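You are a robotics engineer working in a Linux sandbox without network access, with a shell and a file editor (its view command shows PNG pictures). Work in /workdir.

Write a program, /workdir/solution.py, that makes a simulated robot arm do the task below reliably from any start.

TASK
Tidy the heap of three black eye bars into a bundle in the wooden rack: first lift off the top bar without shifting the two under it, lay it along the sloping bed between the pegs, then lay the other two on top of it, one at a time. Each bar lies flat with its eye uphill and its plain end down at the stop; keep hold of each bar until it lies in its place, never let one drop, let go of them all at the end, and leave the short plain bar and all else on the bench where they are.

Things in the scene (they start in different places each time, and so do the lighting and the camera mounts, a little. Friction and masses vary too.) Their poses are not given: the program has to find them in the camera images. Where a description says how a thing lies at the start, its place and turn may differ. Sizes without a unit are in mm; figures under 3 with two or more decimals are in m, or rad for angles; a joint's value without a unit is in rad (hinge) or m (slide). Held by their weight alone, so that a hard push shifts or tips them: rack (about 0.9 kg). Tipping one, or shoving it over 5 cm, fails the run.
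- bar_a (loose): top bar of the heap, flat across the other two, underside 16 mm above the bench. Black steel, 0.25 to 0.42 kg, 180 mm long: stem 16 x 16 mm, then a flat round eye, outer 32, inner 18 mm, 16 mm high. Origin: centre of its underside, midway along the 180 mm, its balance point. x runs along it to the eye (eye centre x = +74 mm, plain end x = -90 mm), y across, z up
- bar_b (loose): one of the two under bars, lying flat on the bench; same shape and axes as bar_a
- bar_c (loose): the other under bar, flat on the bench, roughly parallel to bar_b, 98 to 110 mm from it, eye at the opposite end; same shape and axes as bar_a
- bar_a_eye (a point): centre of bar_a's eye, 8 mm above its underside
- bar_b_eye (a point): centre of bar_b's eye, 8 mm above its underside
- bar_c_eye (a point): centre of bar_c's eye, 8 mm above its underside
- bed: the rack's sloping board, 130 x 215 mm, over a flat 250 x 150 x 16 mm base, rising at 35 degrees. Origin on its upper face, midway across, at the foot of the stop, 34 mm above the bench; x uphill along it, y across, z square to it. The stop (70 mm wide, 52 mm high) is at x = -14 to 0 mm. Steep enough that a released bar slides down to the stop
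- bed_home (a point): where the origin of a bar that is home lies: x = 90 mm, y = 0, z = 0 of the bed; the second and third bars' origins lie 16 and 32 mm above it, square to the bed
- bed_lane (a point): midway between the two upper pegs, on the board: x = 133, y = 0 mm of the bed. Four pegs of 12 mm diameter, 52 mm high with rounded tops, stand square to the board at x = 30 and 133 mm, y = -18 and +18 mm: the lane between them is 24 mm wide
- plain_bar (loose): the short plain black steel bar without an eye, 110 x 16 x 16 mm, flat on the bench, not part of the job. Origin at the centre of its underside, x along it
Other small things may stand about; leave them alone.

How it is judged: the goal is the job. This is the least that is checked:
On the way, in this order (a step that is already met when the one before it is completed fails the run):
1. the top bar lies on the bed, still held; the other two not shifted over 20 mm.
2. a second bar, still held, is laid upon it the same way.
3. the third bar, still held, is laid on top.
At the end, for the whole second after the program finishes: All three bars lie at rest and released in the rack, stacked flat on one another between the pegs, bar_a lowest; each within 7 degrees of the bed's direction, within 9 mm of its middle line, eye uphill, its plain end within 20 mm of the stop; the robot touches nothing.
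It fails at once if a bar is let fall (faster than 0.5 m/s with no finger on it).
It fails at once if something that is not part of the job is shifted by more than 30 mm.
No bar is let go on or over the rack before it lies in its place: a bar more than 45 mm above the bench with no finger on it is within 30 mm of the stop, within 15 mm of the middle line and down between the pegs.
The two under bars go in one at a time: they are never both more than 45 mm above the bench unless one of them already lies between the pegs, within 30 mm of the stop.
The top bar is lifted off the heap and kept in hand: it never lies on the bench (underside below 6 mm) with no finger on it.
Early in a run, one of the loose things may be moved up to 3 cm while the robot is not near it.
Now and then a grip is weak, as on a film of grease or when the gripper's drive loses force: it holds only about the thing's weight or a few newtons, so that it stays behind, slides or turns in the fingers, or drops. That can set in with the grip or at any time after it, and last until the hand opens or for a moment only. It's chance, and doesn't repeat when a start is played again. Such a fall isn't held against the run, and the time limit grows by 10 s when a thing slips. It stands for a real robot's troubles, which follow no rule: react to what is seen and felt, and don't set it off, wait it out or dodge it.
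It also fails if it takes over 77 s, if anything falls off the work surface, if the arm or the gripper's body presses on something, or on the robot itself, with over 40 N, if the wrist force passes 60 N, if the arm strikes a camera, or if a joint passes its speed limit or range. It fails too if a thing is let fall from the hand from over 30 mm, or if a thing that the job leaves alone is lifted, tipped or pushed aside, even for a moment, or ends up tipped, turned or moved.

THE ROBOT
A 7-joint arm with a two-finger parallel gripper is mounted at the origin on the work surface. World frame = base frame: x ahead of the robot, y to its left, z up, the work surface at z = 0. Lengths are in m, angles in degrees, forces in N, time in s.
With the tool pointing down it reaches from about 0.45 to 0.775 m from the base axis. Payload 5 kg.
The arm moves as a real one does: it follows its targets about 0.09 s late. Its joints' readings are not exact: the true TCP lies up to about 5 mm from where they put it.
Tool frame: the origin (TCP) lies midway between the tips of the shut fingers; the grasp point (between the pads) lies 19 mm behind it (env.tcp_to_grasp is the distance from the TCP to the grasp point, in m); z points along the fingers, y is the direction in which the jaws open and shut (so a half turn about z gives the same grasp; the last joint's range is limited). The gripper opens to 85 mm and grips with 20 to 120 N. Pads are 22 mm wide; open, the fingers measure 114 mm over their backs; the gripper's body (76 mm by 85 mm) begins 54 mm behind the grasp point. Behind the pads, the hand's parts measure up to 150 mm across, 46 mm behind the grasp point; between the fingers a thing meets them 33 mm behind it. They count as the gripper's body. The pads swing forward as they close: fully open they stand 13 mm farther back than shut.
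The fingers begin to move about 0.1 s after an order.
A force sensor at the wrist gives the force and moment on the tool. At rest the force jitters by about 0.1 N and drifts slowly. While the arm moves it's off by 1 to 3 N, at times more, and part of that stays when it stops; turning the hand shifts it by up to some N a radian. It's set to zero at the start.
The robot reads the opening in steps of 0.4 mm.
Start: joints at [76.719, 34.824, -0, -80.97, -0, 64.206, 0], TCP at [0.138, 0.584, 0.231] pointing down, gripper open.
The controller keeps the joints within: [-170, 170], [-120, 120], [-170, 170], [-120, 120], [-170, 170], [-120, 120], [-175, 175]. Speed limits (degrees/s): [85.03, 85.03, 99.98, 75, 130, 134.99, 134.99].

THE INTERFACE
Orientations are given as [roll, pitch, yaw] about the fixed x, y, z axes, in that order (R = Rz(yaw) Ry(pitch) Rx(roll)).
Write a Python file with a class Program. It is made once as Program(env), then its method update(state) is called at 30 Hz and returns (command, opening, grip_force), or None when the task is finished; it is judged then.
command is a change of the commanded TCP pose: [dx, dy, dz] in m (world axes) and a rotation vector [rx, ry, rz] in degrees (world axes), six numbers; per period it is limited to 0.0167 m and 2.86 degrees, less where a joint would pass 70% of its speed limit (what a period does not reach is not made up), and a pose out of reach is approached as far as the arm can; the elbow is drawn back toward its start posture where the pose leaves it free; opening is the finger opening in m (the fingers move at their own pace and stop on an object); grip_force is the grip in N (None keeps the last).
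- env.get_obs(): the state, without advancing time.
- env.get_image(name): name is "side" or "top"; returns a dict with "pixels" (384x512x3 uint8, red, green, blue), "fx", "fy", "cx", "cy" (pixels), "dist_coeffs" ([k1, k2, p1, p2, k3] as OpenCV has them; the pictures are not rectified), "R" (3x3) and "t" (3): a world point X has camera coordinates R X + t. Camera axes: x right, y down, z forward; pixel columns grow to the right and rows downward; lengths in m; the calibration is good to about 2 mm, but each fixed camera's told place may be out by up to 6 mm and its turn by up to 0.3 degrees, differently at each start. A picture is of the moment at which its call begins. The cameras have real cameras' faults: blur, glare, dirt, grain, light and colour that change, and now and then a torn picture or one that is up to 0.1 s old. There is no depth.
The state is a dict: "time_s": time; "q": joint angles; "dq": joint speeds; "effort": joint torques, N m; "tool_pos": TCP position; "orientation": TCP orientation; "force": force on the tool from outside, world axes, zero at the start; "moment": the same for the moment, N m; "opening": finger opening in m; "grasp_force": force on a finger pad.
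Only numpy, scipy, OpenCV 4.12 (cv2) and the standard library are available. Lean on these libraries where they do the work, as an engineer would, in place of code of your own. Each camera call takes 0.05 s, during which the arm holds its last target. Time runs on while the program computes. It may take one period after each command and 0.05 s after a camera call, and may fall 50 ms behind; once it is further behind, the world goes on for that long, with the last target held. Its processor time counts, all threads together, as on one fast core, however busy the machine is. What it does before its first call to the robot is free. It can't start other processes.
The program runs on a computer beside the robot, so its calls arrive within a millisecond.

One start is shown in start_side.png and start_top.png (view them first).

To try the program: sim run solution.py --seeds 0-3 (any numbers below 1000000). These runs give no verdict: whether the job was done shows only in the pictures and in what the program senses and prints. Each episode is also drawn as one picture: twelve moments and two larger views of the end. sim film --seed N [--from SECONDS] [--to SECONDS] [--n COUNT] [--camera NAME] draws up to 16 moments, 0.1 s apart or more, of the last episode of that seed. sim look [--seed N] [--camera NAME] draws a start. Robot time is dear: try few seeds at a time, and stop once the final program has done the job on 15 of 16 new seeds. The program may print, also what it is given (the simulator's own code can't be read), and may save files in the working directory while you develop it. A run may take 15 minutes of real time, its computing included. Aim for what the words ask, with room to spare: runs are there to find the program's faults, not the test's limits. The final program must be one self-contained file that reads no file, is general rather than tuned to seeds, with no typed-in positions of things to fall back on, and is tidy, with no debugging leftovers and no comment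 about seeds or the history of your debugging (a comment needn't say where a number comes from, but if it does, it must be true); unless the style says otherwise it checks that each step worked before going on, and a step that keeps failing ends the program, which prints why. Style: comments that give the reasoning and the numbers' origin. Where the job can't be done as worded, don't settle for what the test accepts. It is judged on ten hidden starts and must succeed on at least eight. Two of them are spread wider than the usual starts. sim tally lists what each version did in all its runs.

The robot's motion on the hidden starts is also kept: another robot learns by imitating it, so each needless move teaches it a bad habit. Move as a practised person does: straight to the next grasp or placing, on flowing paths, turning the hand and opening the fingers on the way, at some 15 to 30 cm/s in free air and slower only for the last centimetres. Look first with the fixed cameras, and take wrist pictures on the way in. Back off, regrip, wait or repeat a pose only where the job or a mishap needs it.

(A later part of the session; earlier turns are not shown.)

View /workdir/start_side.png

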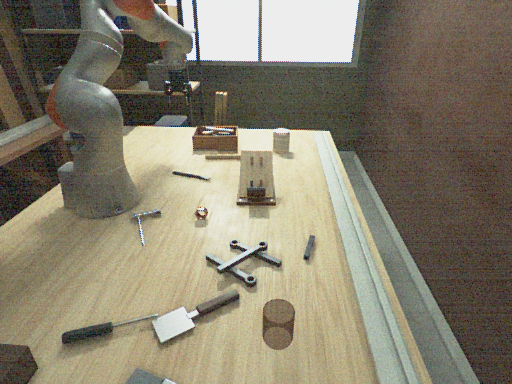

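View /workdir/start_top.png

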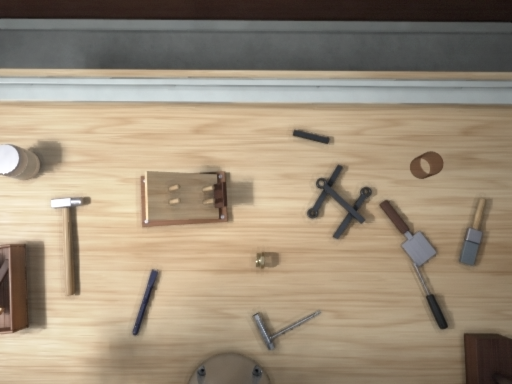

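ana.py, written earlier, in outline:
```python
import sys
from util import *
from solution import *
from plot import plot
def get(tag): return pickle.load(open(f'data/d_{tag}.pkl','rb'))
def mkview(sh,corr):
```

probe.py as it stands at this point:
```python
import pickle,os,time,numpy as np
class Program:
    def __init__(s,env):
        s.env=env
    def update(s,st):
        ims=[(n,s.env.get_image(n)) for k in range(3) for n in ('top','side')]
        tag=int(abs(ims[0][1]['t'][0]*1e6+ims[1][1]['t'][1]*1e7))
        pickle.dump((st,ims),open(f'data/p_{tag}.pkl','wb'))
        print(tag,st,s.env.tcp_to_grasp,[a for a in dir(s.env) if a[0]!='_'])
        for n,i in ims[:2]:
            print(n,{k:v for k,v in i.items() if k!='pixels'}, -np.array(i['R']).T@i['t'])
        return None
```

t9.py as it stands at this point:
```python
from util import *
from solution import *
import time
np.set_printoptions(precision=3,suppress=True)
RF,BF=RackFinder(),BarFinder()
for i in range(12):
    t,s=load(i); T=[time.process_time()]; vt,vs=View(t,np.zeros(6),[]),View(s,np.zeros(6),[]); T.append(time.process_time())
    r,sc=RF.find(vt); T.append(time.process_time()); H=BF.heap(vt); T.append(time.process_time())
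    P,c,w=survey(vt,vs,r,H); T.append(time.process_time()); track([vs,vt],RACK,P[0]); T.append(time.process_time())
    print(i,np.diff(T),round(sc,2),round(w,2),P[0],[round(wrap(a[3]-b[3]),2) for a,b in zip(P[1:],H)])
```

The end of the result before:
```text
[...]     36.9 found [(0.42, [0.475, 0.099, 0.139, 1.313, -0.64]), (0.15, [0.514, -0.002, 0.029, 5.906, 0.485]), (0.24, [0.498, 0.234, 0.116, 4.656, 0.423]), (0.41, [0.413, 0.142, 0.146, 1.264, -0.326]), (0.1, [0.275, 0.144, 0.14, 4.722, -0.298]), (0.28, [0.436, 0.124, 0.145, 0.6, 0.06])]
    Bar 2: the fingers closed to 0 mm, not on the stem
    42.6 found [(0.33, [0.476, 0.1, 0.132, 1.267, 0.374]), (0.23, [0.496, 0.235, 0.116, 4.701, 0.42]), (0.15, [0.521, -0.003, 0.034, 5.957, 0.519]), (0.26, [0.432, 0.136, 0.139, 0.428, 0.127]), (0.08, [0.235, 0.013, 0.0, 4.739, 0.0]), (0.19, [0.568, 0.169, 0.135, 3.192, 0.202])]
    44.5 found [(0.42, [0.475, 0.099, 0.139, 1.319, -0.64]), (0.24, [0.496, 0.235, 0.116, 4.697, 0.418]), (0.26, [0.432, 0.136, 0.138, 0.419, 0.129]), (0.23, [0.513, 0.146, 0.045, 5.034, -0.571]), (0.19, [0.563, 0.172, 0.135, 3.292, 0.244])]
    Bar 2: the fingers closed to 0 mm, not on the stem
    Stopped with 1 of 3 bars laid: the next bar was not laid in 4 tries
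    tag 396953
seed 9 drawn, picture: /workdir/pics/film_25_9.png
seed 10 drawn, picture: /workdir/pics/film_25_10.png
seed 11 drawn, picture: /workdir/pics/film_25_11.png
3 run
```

```bash
cd /workdir; cat > rec.py <<'E'
from ana import *
L=[]
for tag in sys.argv[1:]:
    log,shots,corr=get(tag); last=-9
    S=[s for s in shots if s[0].startswith('recover')]
    for a,b in zip(S,S[1:]):
        if a[1]=='side' and b[1]=='top' and a[2]['time_s']>last+2.5:
            last=a[2]['time_s']; l=[l for l in log if l[1]['time_s']>last+.2]; l=l[0] if l else log[-1]
            c=l[5][0]
            L.append(np.hstack([draw(mkview(s,corr),th,c[:3],64,3) for s in(a,b) for th in([],[(BAR,frame(c))])]))
cv2.imwrite('pics/a.png',np.vstack(L[:6]))
E
python3 rec.py 337961 36668 396953; python3 - <<'E'
import sys; sys.path.insert(0,'/workdir')
from ana import *
log,shots,corr=get(36668)
for l in log:
    s=l[1]
    if 21.2<s['time_s']<23.2: print(l[0],round(s['time_s'],2),round(s['grasp_force'],1),round(s['opening']*1e3,1),s['tool_pos']*1e3,s['force'],s['moment']*100)
E
```

View /workdir/pics/a.png

```text
pick1 21.21 0.0 50.2 [ 529.1 -209.5   12.3] [-0.1 -1.  -0.9] [ 0.4 -0.2 -1.7]
pick1 21.24 0.0 50.2 [ 529.1 -209.5    9.9] [-0.4 -0.2 -1.2] [ 1.7  0.5 -1.8]
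pick1 21.27 0.0 50.2 [ 529.  -209.5    8. ] [-0.6 -0.3 -0.6] [ 3.6  0.6 -0.9]
pick1 21.31 0.0 50.2 [ 529.  -209.5    6.6] [-0.1 -0.3 -0.7] [1.3 0.9 0.2]
pick1 21.34 0.0 50.2 [ 529.  -209.5    5.7] [-0.  -0.2 -0.4] [ 2.8 -0.4  0.2]
pick1 21.38 0.0 50.2 [ 529.1 -209.5    5.2] [-0.3 -0.4 -0.6] [ 2.   1.  -0.1]
pick1 21.41 0.0 50.2 [ 529.1 -209.5    4.9] [-0.4  0.1 -0.4] [ 2.1 -0.4 -0.7]
pick1 21.54 0.0 41.7 [ 529.2 -209.5    4.8] [ 0.1  0.1 -0.3] [ 2.1  0.8 -0.7]
pick1 21.57 0.0 36.8 [ 529.2 -209.5    4.8] [-0.2 -0.2 -0.4] [ 2.9  0.6 -0.6]
pick1 21.61 0.0 31.8 [ 529.2 -209.5    4.8] [-0.2 -0.2 -0.3] [ 2.1  0.3 -1.1]
pick1 21.64 0.0 26.8 [ 529.2 -209.5    4.8] [-0.1 -0.2 -0.2] [ 2.3  0.  -0. ]
pick1 21.68 0.0 21.8 [ 529.2 -209.5    4.8] [-0.2 -0.1 -0.3] [ 1.6  0.6 -0.6]
pick1 21.71 0.6 16.9 [ 529.2 -209.6    4.8] [ 6.9 -2.2  0.4] [-17.2 -62.6  -1.5]
pick1 21.74 31.7 14.9 [ 529.3 -209.6    4.9] [ 1.  -0.7  4.9] [ -5.7 -10.9  -4. ]
carry1 21.77 31.7 14.9 [ 529.3 -209.6    4.9] [-0.4 -0.1  5.2] [ 5.  10.7 -5. ]
carry1 21.81 31.7 14.9 [ 529.3 -209.6    4.9] [-0.3 -0.1  4.9] [ 5.7 11.1 -3.6]
carry1 21.84 31.6 14.9 [ 529.3 -209.6    4.9] [-0.3 -0.3  4.1] [ 1.4  5.9 -3.5]
carry1 21.88 31.1 14.9 [ 529.3 -209.6    4.9] [ 0.9 -0.5 -0.4] [ -6.8 -13.7  -4.2]
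carry1 21.91 30.7 14.9 [ 529.2 -209.5    5.1] [ 0.2 -0.5 -3.6] [ 0.4  0.7 -1. ]
carry1 21.94 30.7 14.9 [ 529.1 -209.5    5.5] [ 0.  -0.4 -4.2] [-0.6  1.3 -1.2]
carry1 21.98 30.7 14.9 [ 529.  -209.5    6.3] [-0.4 -0.6 -3.8] [-0.3  1.5 -0.4]
carry1 22.01 30.7 14.9 [ 528.9 -209.4    7.7] [ 0.3 -0.7 -5.1] [-0.2 -0.  -0.5]
carry1 22.04 30.7 14.9 [ 528.9 -209.4    9.8] [-0.3 -0.3 -4.5] [-1.2  0.3 -0.8]
carry1 22.07 30.7 14.9 [ 528.9 -209.4   12.5] [-0.6 -0.8 -5.1] [-0.6  1.6 -0.9]
carry1 22.11 30.7 14.9 [ 528.9 -209.4   16.1] [-0.4 -0.6 -4.3] [-0.6  1.  -0.3]
carry1 22.14 30.7 14.9 [ 528.9 -209.4   20.3] [ 0.5 -0.9 -4.5] [ 0.1  0.9 -1.2]
carry1 22.18 30.7 14.9 [ 528.9 -209.4   25.2] [ 1.  -0.7 -4.3] [-0.8  0.5 -1.4]
carry1 22.21 30.7 14.9 [ 528.9 -209.4   30.8] [ 0.2 -0.1 -4.4] [-2.   1.6 -0.8]
carry1 22.24 30.7 14.9 [ 529.  -209.5   36.8] [-0.4 -0.4 -3.4] [-2.   1.8  0.2]
carry1 22.27 30.7 14.9 [ 529.1 -209.4   43.1] [ 1.  -0.3 -2.8] [-2.3  1.7 -0.4]
carry1 22.31 30.7 14.9 [ 529.2 -209.2   49.7] [ 0.1 -0.7 -2.5] [-5.1  4.1 -0.8]
carry1 22.34 30.7 14.9 [ 529.4 -208.6   56.3] [ 0.1 -1.2 -1.1] [-8.6  4.1 -0.5]
carry1 22.38 30.7 14.9 [ 529.8 -207.6   62.7] [-1.2 -1.1 -1.3] [-10.5   4.6  -0.2]
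carry1 22.41 30.7 14.9 [ 530.4 -205.8   69. ] [-0.9 -1.4 -2.3] [-12.4   6.6  -0.7]
carry1 22.44 30.7 14.9 [ 531.3 -203.2   74.8] [-0.8 -1.7 -2.6] [-15.8   5.5  -2. ]
carry1 22.48 30.7 14.9 [ 532.4 -199.6   80.2] [-0.7 -2.3 -1.7] [-16.4   6.3  -1.8]
carry1 22.51 30.7 14.9 [ 533.9 -195.1   85. ] [ 0.4 -2.3 -2.1] [-17.6   6.   -1.7]
carry1 22.54 30.7 14.9 [ 535.5 -189.5   89.3] [ 0.1 -2.3 -3.4] [-19.7   6.1   0. ]
carry1 22.57 30.7 14.9 [ 537.4 -183.    92.9] [-0.3 -1.8 -3.5] [-19.3   5.7  -1.2]
carry1 22.61 30.7 14.9 [ 539.4 -175.7   95.8] [-1.4 -1.4 -2.2] [-16.5  -0.2  -3.2]
carry1 22.64 29.7 14.9 [ 541.4 -167.7   98.3] [ 0.3 -1.8 -1.3] [-14.7   3.8  -0.6]
carry1 22.68 29.2 14.9 [ 543.5 -159.1  100.2] [ 0.7 -0.8 -2. ] [-13.1   3.   -0.5]
carry1 22.71 29.2 14.6 [ 545.4 -150.3  101.7] [ 0.5 -1.4 -2.5] [-12.9   2.9  -1.5]
carry1 22.74 0.0 11.9 [ 547.3 -141.3  103.1] [ 1.7 -0.8  0.4] [-10.2   4.4  -1. ]
recover.wait1 22.77 0.0 6.5 [ 549.1 -132.2  104.4] [ 1.9  0.1 -0.2] [-10.1   3.8  -1.4]
recover.wait1 22.81 0.0 1.5 [ 550.6 -123.1  105.5] [0.2 0.6 0.2] [-13.3   3.4  -1. ]
recover.wait1 22.84 0.0 0.0 [ 552.1 -114.   106.7] [-0.7  0.2  0.2] [-12.4   4.4  -1. ]
recover.wait1 22.88 0.0 0.0 [ 553.4 -105.2  107.8] [-0.7  0.4  0.5] [-8.9  4.2 -0.9]
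recover.wait1 22.91 0.0 3.4 [554.6 -97.4 108.7] [ 0.1  1.9 -0.1] [-5.4  4.3  0.2]
recover.wait1 22.94 0.0 8.4 [555.5 -91.  109.5] [ 0.   2.6 -0.7] [-3.2  3.9 -1. ]
recover.wait1 22.98 0.0 13.4 [556.2 -86.6 110.1] [1.  3.1 0.7] [-3.9  4.8  0.6]
recover.wait1 23.01 0.0 18.4 [556.5 -84.  110.5] [0.3 2.  0.5] [-7.1  6.1  1.6]
recover.wait1 23.04 0.0 23.4 [556.7 -82.7 110.6] [0.1 0.8 0.3] [-13.7   6.2  -0.9]
recover.wait1 23.07 0.0 28.3 [556.8 -82.2 110.7] [0.2 0.3 0.5] [-17.4   7.3  -1. ]
recover.wait1 23.11 0.0 33.3 [556.8 -82.  110.7] [-0.  -0.4  0. ] [-19.    6.8  -0.2]
recover.wait1 23.14 0.0 38.3 [556.8 -81.9 110.7] [-0.2 -0.2  0.2] [-21.1   5.3  -1. ]
recover1 23.18 0.0 43.3 [556.8 -82.  110.7] [ 0.  -0.5  0. ] [-20.4   7.2  -0.9]
```

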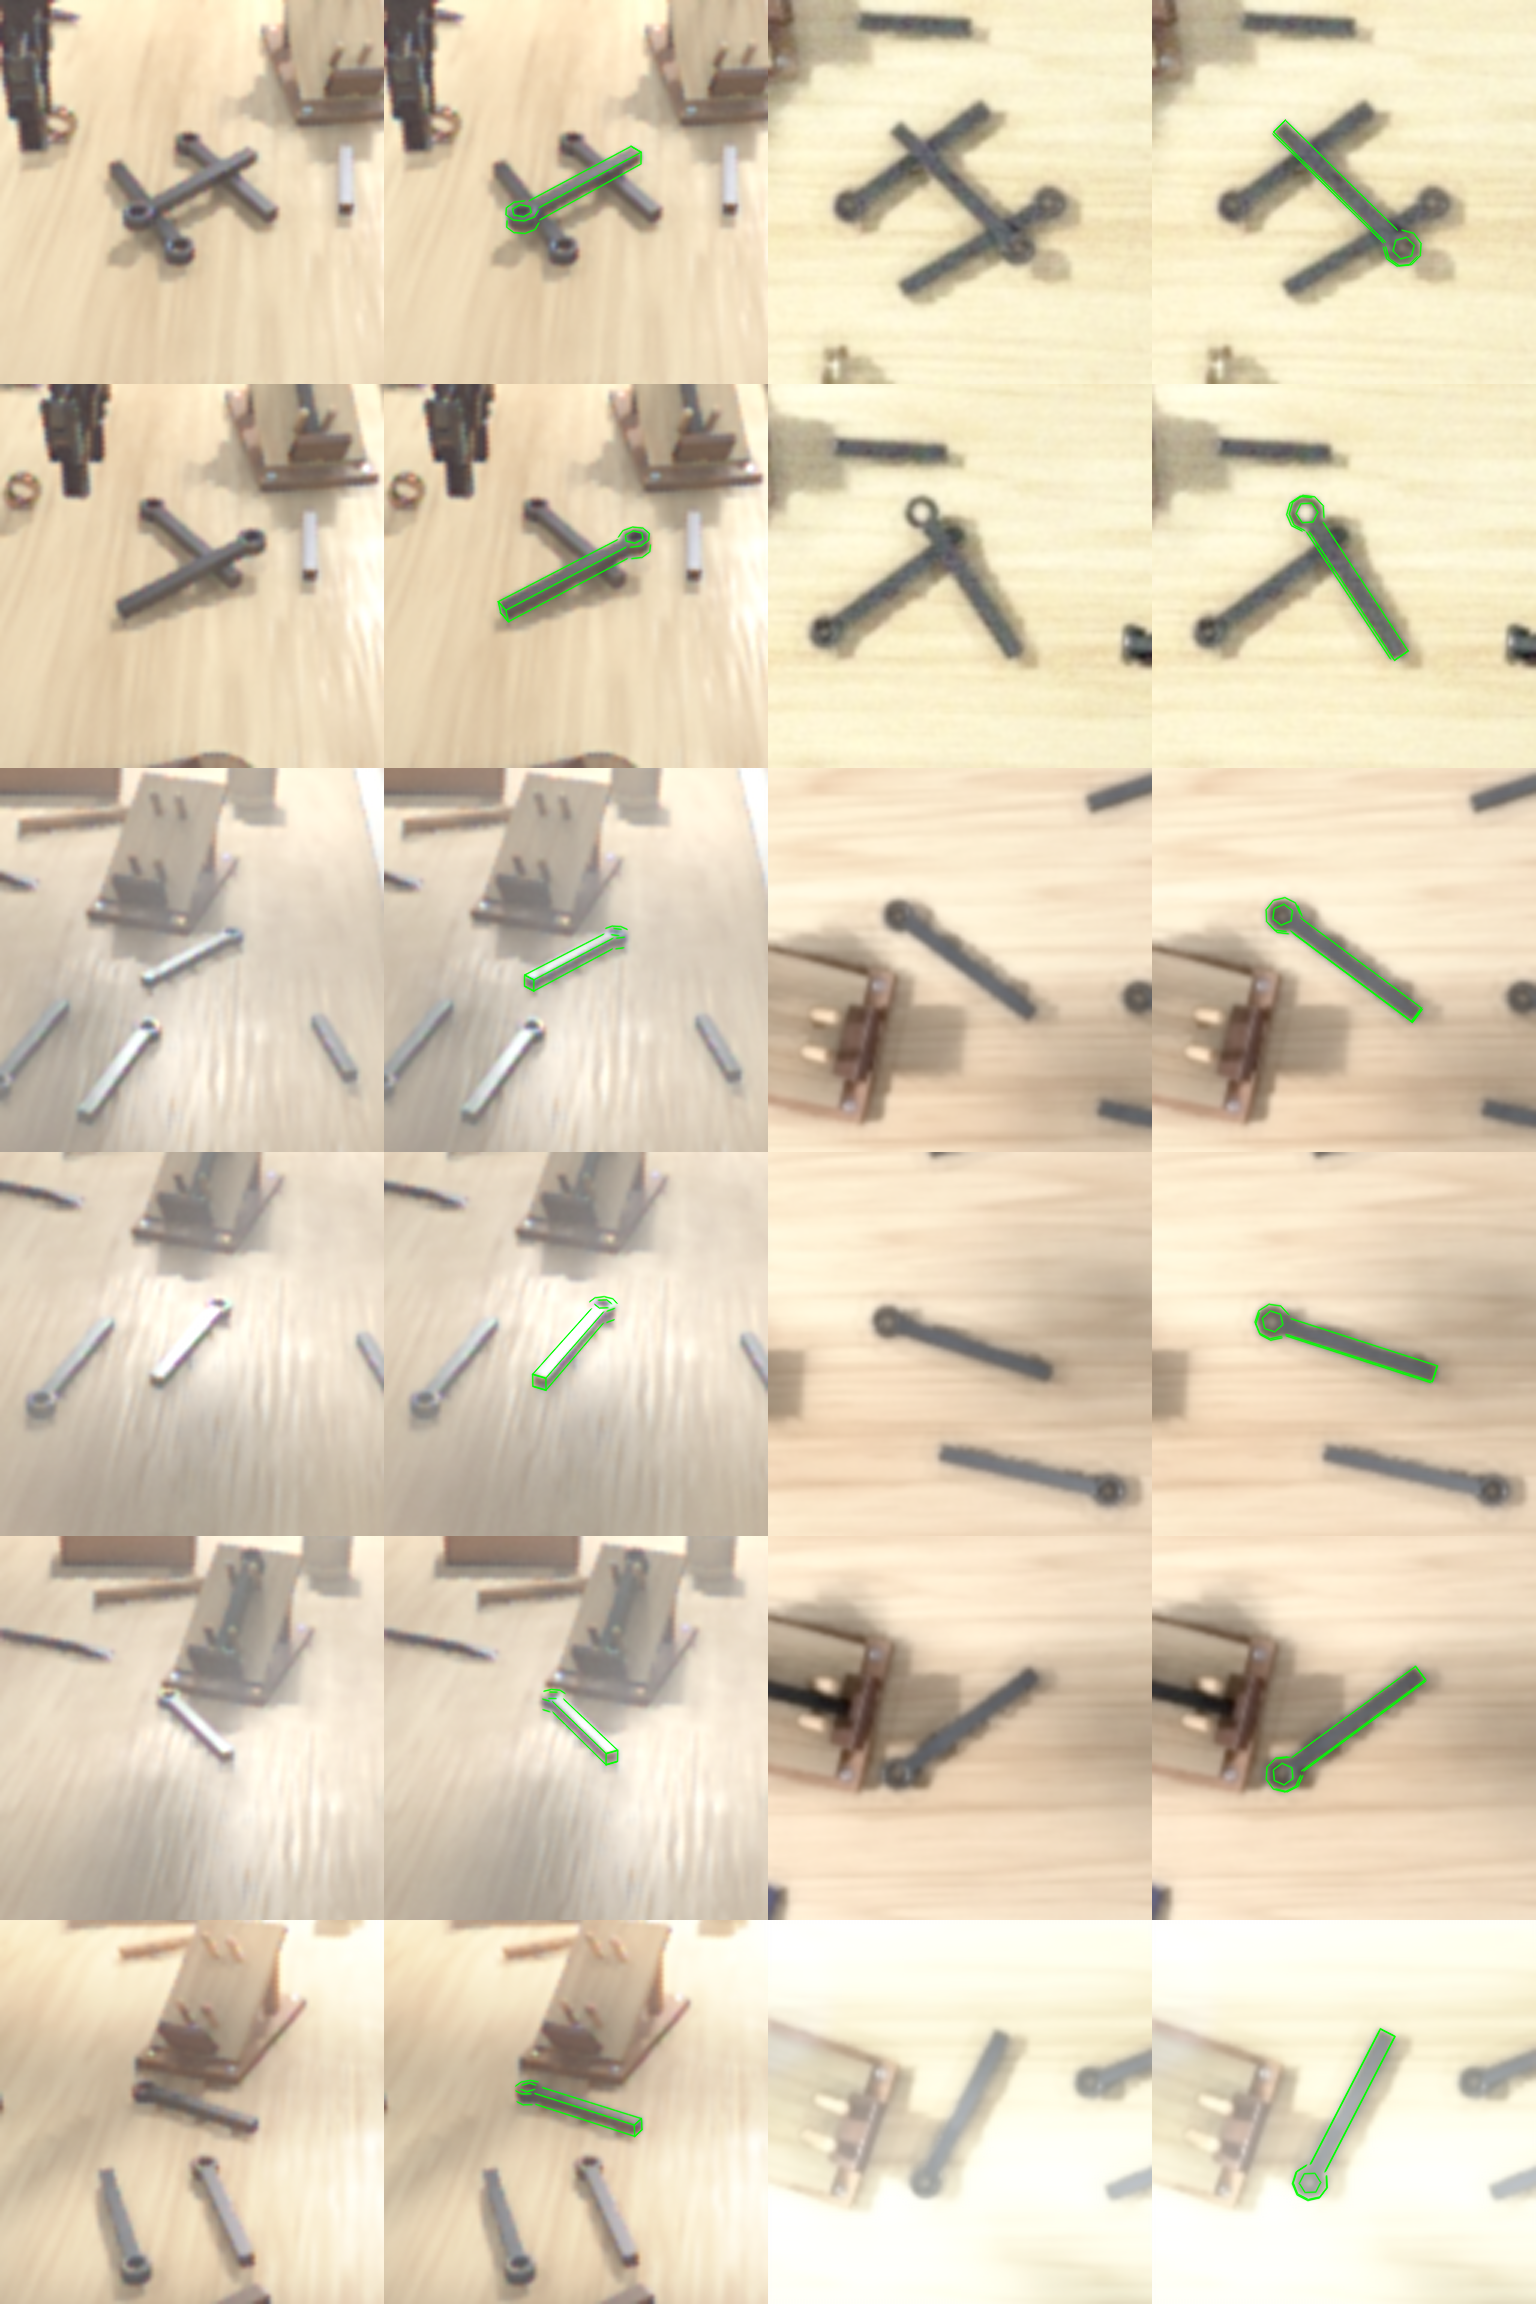

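```bash
cd /workdir; cat > reach.py <<'E'
import numpy as np
class Program:
    def __init__(s,env): s.n=0
    def update(s,st):
        s.n+=1
        if s.n>75: return None
        p=st['tool_pos']; d=np.r_[-p[:2]/np.hypot(*p[:2])*.005,0] if s.n>20 else np.zeros(3)
        if s.n<=20: return np.r_[.004,-.001,0,0,0,0],.085,None
        if s.n>52 and s.n%3==0: print(np.hypot(*p[:2]).round(4),p.round(4),round(np.hypot(np.hypot(*p[:2]),p[2]+.2994-.36),4),st['q'].round(1),st['orientation'].round(1))
        return np.r_[d*1.2,0,0,0],.085,None
E
sim run reach.py --seeds 0; sim run probe.py --seeds 20-39 >/dev/null; cat > t9.py <<'E'
from ana import *
RF,BF=RackFinder(),BarFinder(); L=[]
np.set_printoptions(precision=3)
for i in range(12,32):
    t,s=load(i); vt,vs=View(t,np.zeros(6),[]),View(s,np.zeros(6),[])
    r=RF.find(vt); H=BF.heap(vt); P,c,w=survey(vt,vs,r,H)
    W=apply(frame(P[0])@BED_IN_RACK,(.076,0,.079+.2994))-SHOULDER
    print(i,fs[i],round(w,2),P[0][[0,1,3]],'reach',np.linalg.norm(W).round(3),'r',[np.hypot(*b[:2]).round(2).item() for b in P[1:]],apply(np.linalg.inv(frame(P[0])),np.array(P)[1:,:3])[:,0],[round(float(wrap(a[3]-b[3])),1) for a,b in zip(P[1:],H)])
    L.append(draw(vt,[(RACK,frame(P[0]))]+[(BAR,frame(b)) for b in P[1:]],(P[0][:3]+P[1][:3])/2+(0,.04,0),125,2)[100:400])
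cv2.imwrite('pics/a.png',np.vstack([np.hstack(L[i:i+4]) for i in range(0,20,4)]))
E
OMP_NUM_THREADS=1 python3 t9.py
```

View /workdir/pics/a.png

```text
seed 0: ran (3.8 s)
  peaks (forces smoothed over 0.04 s; joint_speed as a share of its limit): {'wrist_N': 4.05, 'joint_speed': 0.47}
  printed:
    0.4216 [0.1521 0.3932 0.2314] 0.4549 [  69.4   13.7   -0.6 -112.7    0.2   53.6   -8. ] [180.    0.   76.7]
    0.4036 [0.1456 0.3764 0.2314] 0.4383 [ 6.940e+01  1.160e+01 -6.000e-01 -1.154e+02  1.000e-01  5.300e+01
     -8.000e+00] [-180.     0.    76.7]
    0.3856 [0.1391 0.3597 0.2314] 0.4218 [ 6.940e+01  9.400e+00 -6.000e-01 -1.181e+02  1.000e-01  5.250e+01
     -8.000e+00] [-180.     0.    76.7]
    0.3724 [0.1343 0.3473 0.2337] 0.4107 [ 6.940e+01  7.700e+00 -6.000e-01 -1.197e+02  1.000e-01  5.280e+01
     -8.000e+00] [-180.     0.3   76.7]
    0.366 [0.132  0.3414 0.2393] 0.4073 [ 6.940e+01  6.700e+00 -6.000e-01 -1.199e+02  1.000e-01  5.410e+01
     -7.900e+00] [-179.9    0.7   76.7]
    0.3601 [0.1299 0.3359 0.2453] 0.4048 [ 6.940e+01  5.700e+00 -6.000e-01 -1.199e+02  1.000e-01  5.560e+01
     -7.900e+00] [-179.8    1.3   76.7]
    0.3541 [0.1277 0.3303 0.2516] 0.4024 [ 6.940e+01  4.700e+00 -6.000e-01 -1.199e+02  1.000e-01  5.710e+01
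     -7.900e+00] [-179.8    1.8   76.7]
    0.348 [0.1255 0.3246 0.2581] 0.4001 [  69.4    3.7   -0.6 -119.9    0.    58.7   -7.9] [-179.7    2.3   76.7]
seed 0 drawn, picture: /workdir/pics/film_26_0.png
1 run
12 data/p_173305.pkl 0.48 [0.544 0.169 1.313] reach 0.506 r [0.62, 0.56, 0.64] [-0.276 -0.294 -0.23 ] [-0.0, 0.0, 0.0]
13 data/p_254704.pkl 0.52 [0.576 0.145 1.591] reach 0.58 r [0.57, 0.62, 0.52] [-0.458 -0.477 -0.42 ] [-0.0, 0.0, 0.0]
14 data/p_319046.pkl 0.5 [0.629 0.132 1.676] reach 0.646 r [0.6, 0.65, 0.55] [-0.279 -0.313 -0.248] [0.0, -0.0, 0.0]
15 data/p_84999.pkl 0.47 [0.479 0.169 1.268] reach 0.434 r [0.6, 0.65, 0.55] [-0.366 -0.384 -0.378] [0.0, 0.0, -0.0]
16 data/p_44662.pkl 0.53 [0.554 0.048 1.58 ] reach 0.566 r [0.58, 0.56, 0.62] [-0.25  -0.296 -0.237] [0.0, 0.0, 0.0]
17 data/p_369182.pkl 0.4 [0.559 0.103 1.476] reach 0.547 r [0.5, 0.46, 0.54] [-0.364 -0.363 -0.368] [-0.0, -0.0, -0.1]
18 data/p_281226.pkl 0.42 [0.439 0.201 1.442] reach 0.423 r [0.53, 0.57, 0.53] [-0.277 -0.326 -0.221] [-0.0, -0.0, -0.0]
19 data/p_212491.pkl 0.5 [0.456 0.109 1.719] reach 0.482 r [0.57, 0.53, 0.59] [-0.348 -0.35  -0.314] [-0.0, 0.0, -0.0]
20 data/p_127153.pkl 0.5 [0.466 0.133 1.244] reach 0.417 r [0.59, 0.6, 0.62] [-0.175 -0.125 -0.226] [-0.0, -0.0, 0.0]
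21 data/p_405390.pkl 0.53 [0.502 0.087 1.633] reach 0.517 r [0.55, 0.61, 0.51] [-0.326 -0.36  -0.275] [0.0, 0.0, -0.0]
22 data/p_339562.pkl 0.44 [0.632 0.027 1.554] reach 0.643 r [0.64, 0.69, 0.61] [-0.229 -0.215 -0.252] [-0.0, 0.0, -0.0]
23 data/p_329911.pkl 0.48 [ 0.546 -0.009  1.408] reach 0.546 r [0.55, 0.5, 0.57] [-0.267 -0.234 -0.324] [-0.0, -0.0, -0.0]
24 data/p_283021.pkl 0.51 [0.397 0.215 1.455] reach 0.385 r [0.54, 0.58, 0.5] [-0.393 -0.436 -0.356] [-0.0, 0.0, -0.0]
25 data/p_4471.pkl 0.45 [0.479 0.115 1.4  ] reach 0.455 r [0.63, 0.68, 0.59] [-0.225 -0.21  -0.261] [-0.0, 0.0, 0.0]
26 data/p_195361.pkl 0.48 [0.524 0.009 1.883] reach 0.589 r [0.62, 0.67, 0.59] [-0.312 -0.333 -0.323] [-0.0, -0.1, -0.0]
27 data/p_211885.pkl 0.47 [0.486 0.137 1.678] reach 0.503 r [0.58, 0.54, 0.6] [-0.342 -0.356 -0.305] [-0.0, 0.0, -0.0]
28 data/p_422252.pkl 0.51 [0.581 0.04  1.505] reach 0.583 r [0.55, 0.52, 0.57] [-0.355 -0.31  -0.409] [0.0, 0.0, 0.0]
29 data/p_286263.pkl 0.49 [0.647 0.126 1.719] reach 0.671 r [0.54, 0.57, 0.53] [-0.352 -0.401 -0.304] [0.0, 0.0, -0.0]
30 data/p_410452.pkl 0.51 [ 0.506 -0.006  1.664] reach 0.545 r [0.6, 0.56, 0.65] [-0.277 -0.286 -0.289] [-0.0, -0.0, -0.0]
31 data/p_402828.pkl 0.4 [0.509 0.04  1.435] reach 0.501 r [0.52, 0.5, 0.56] [-0.268 -0.208 -0.306] [-0.0, 0.0, -0.0]
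```

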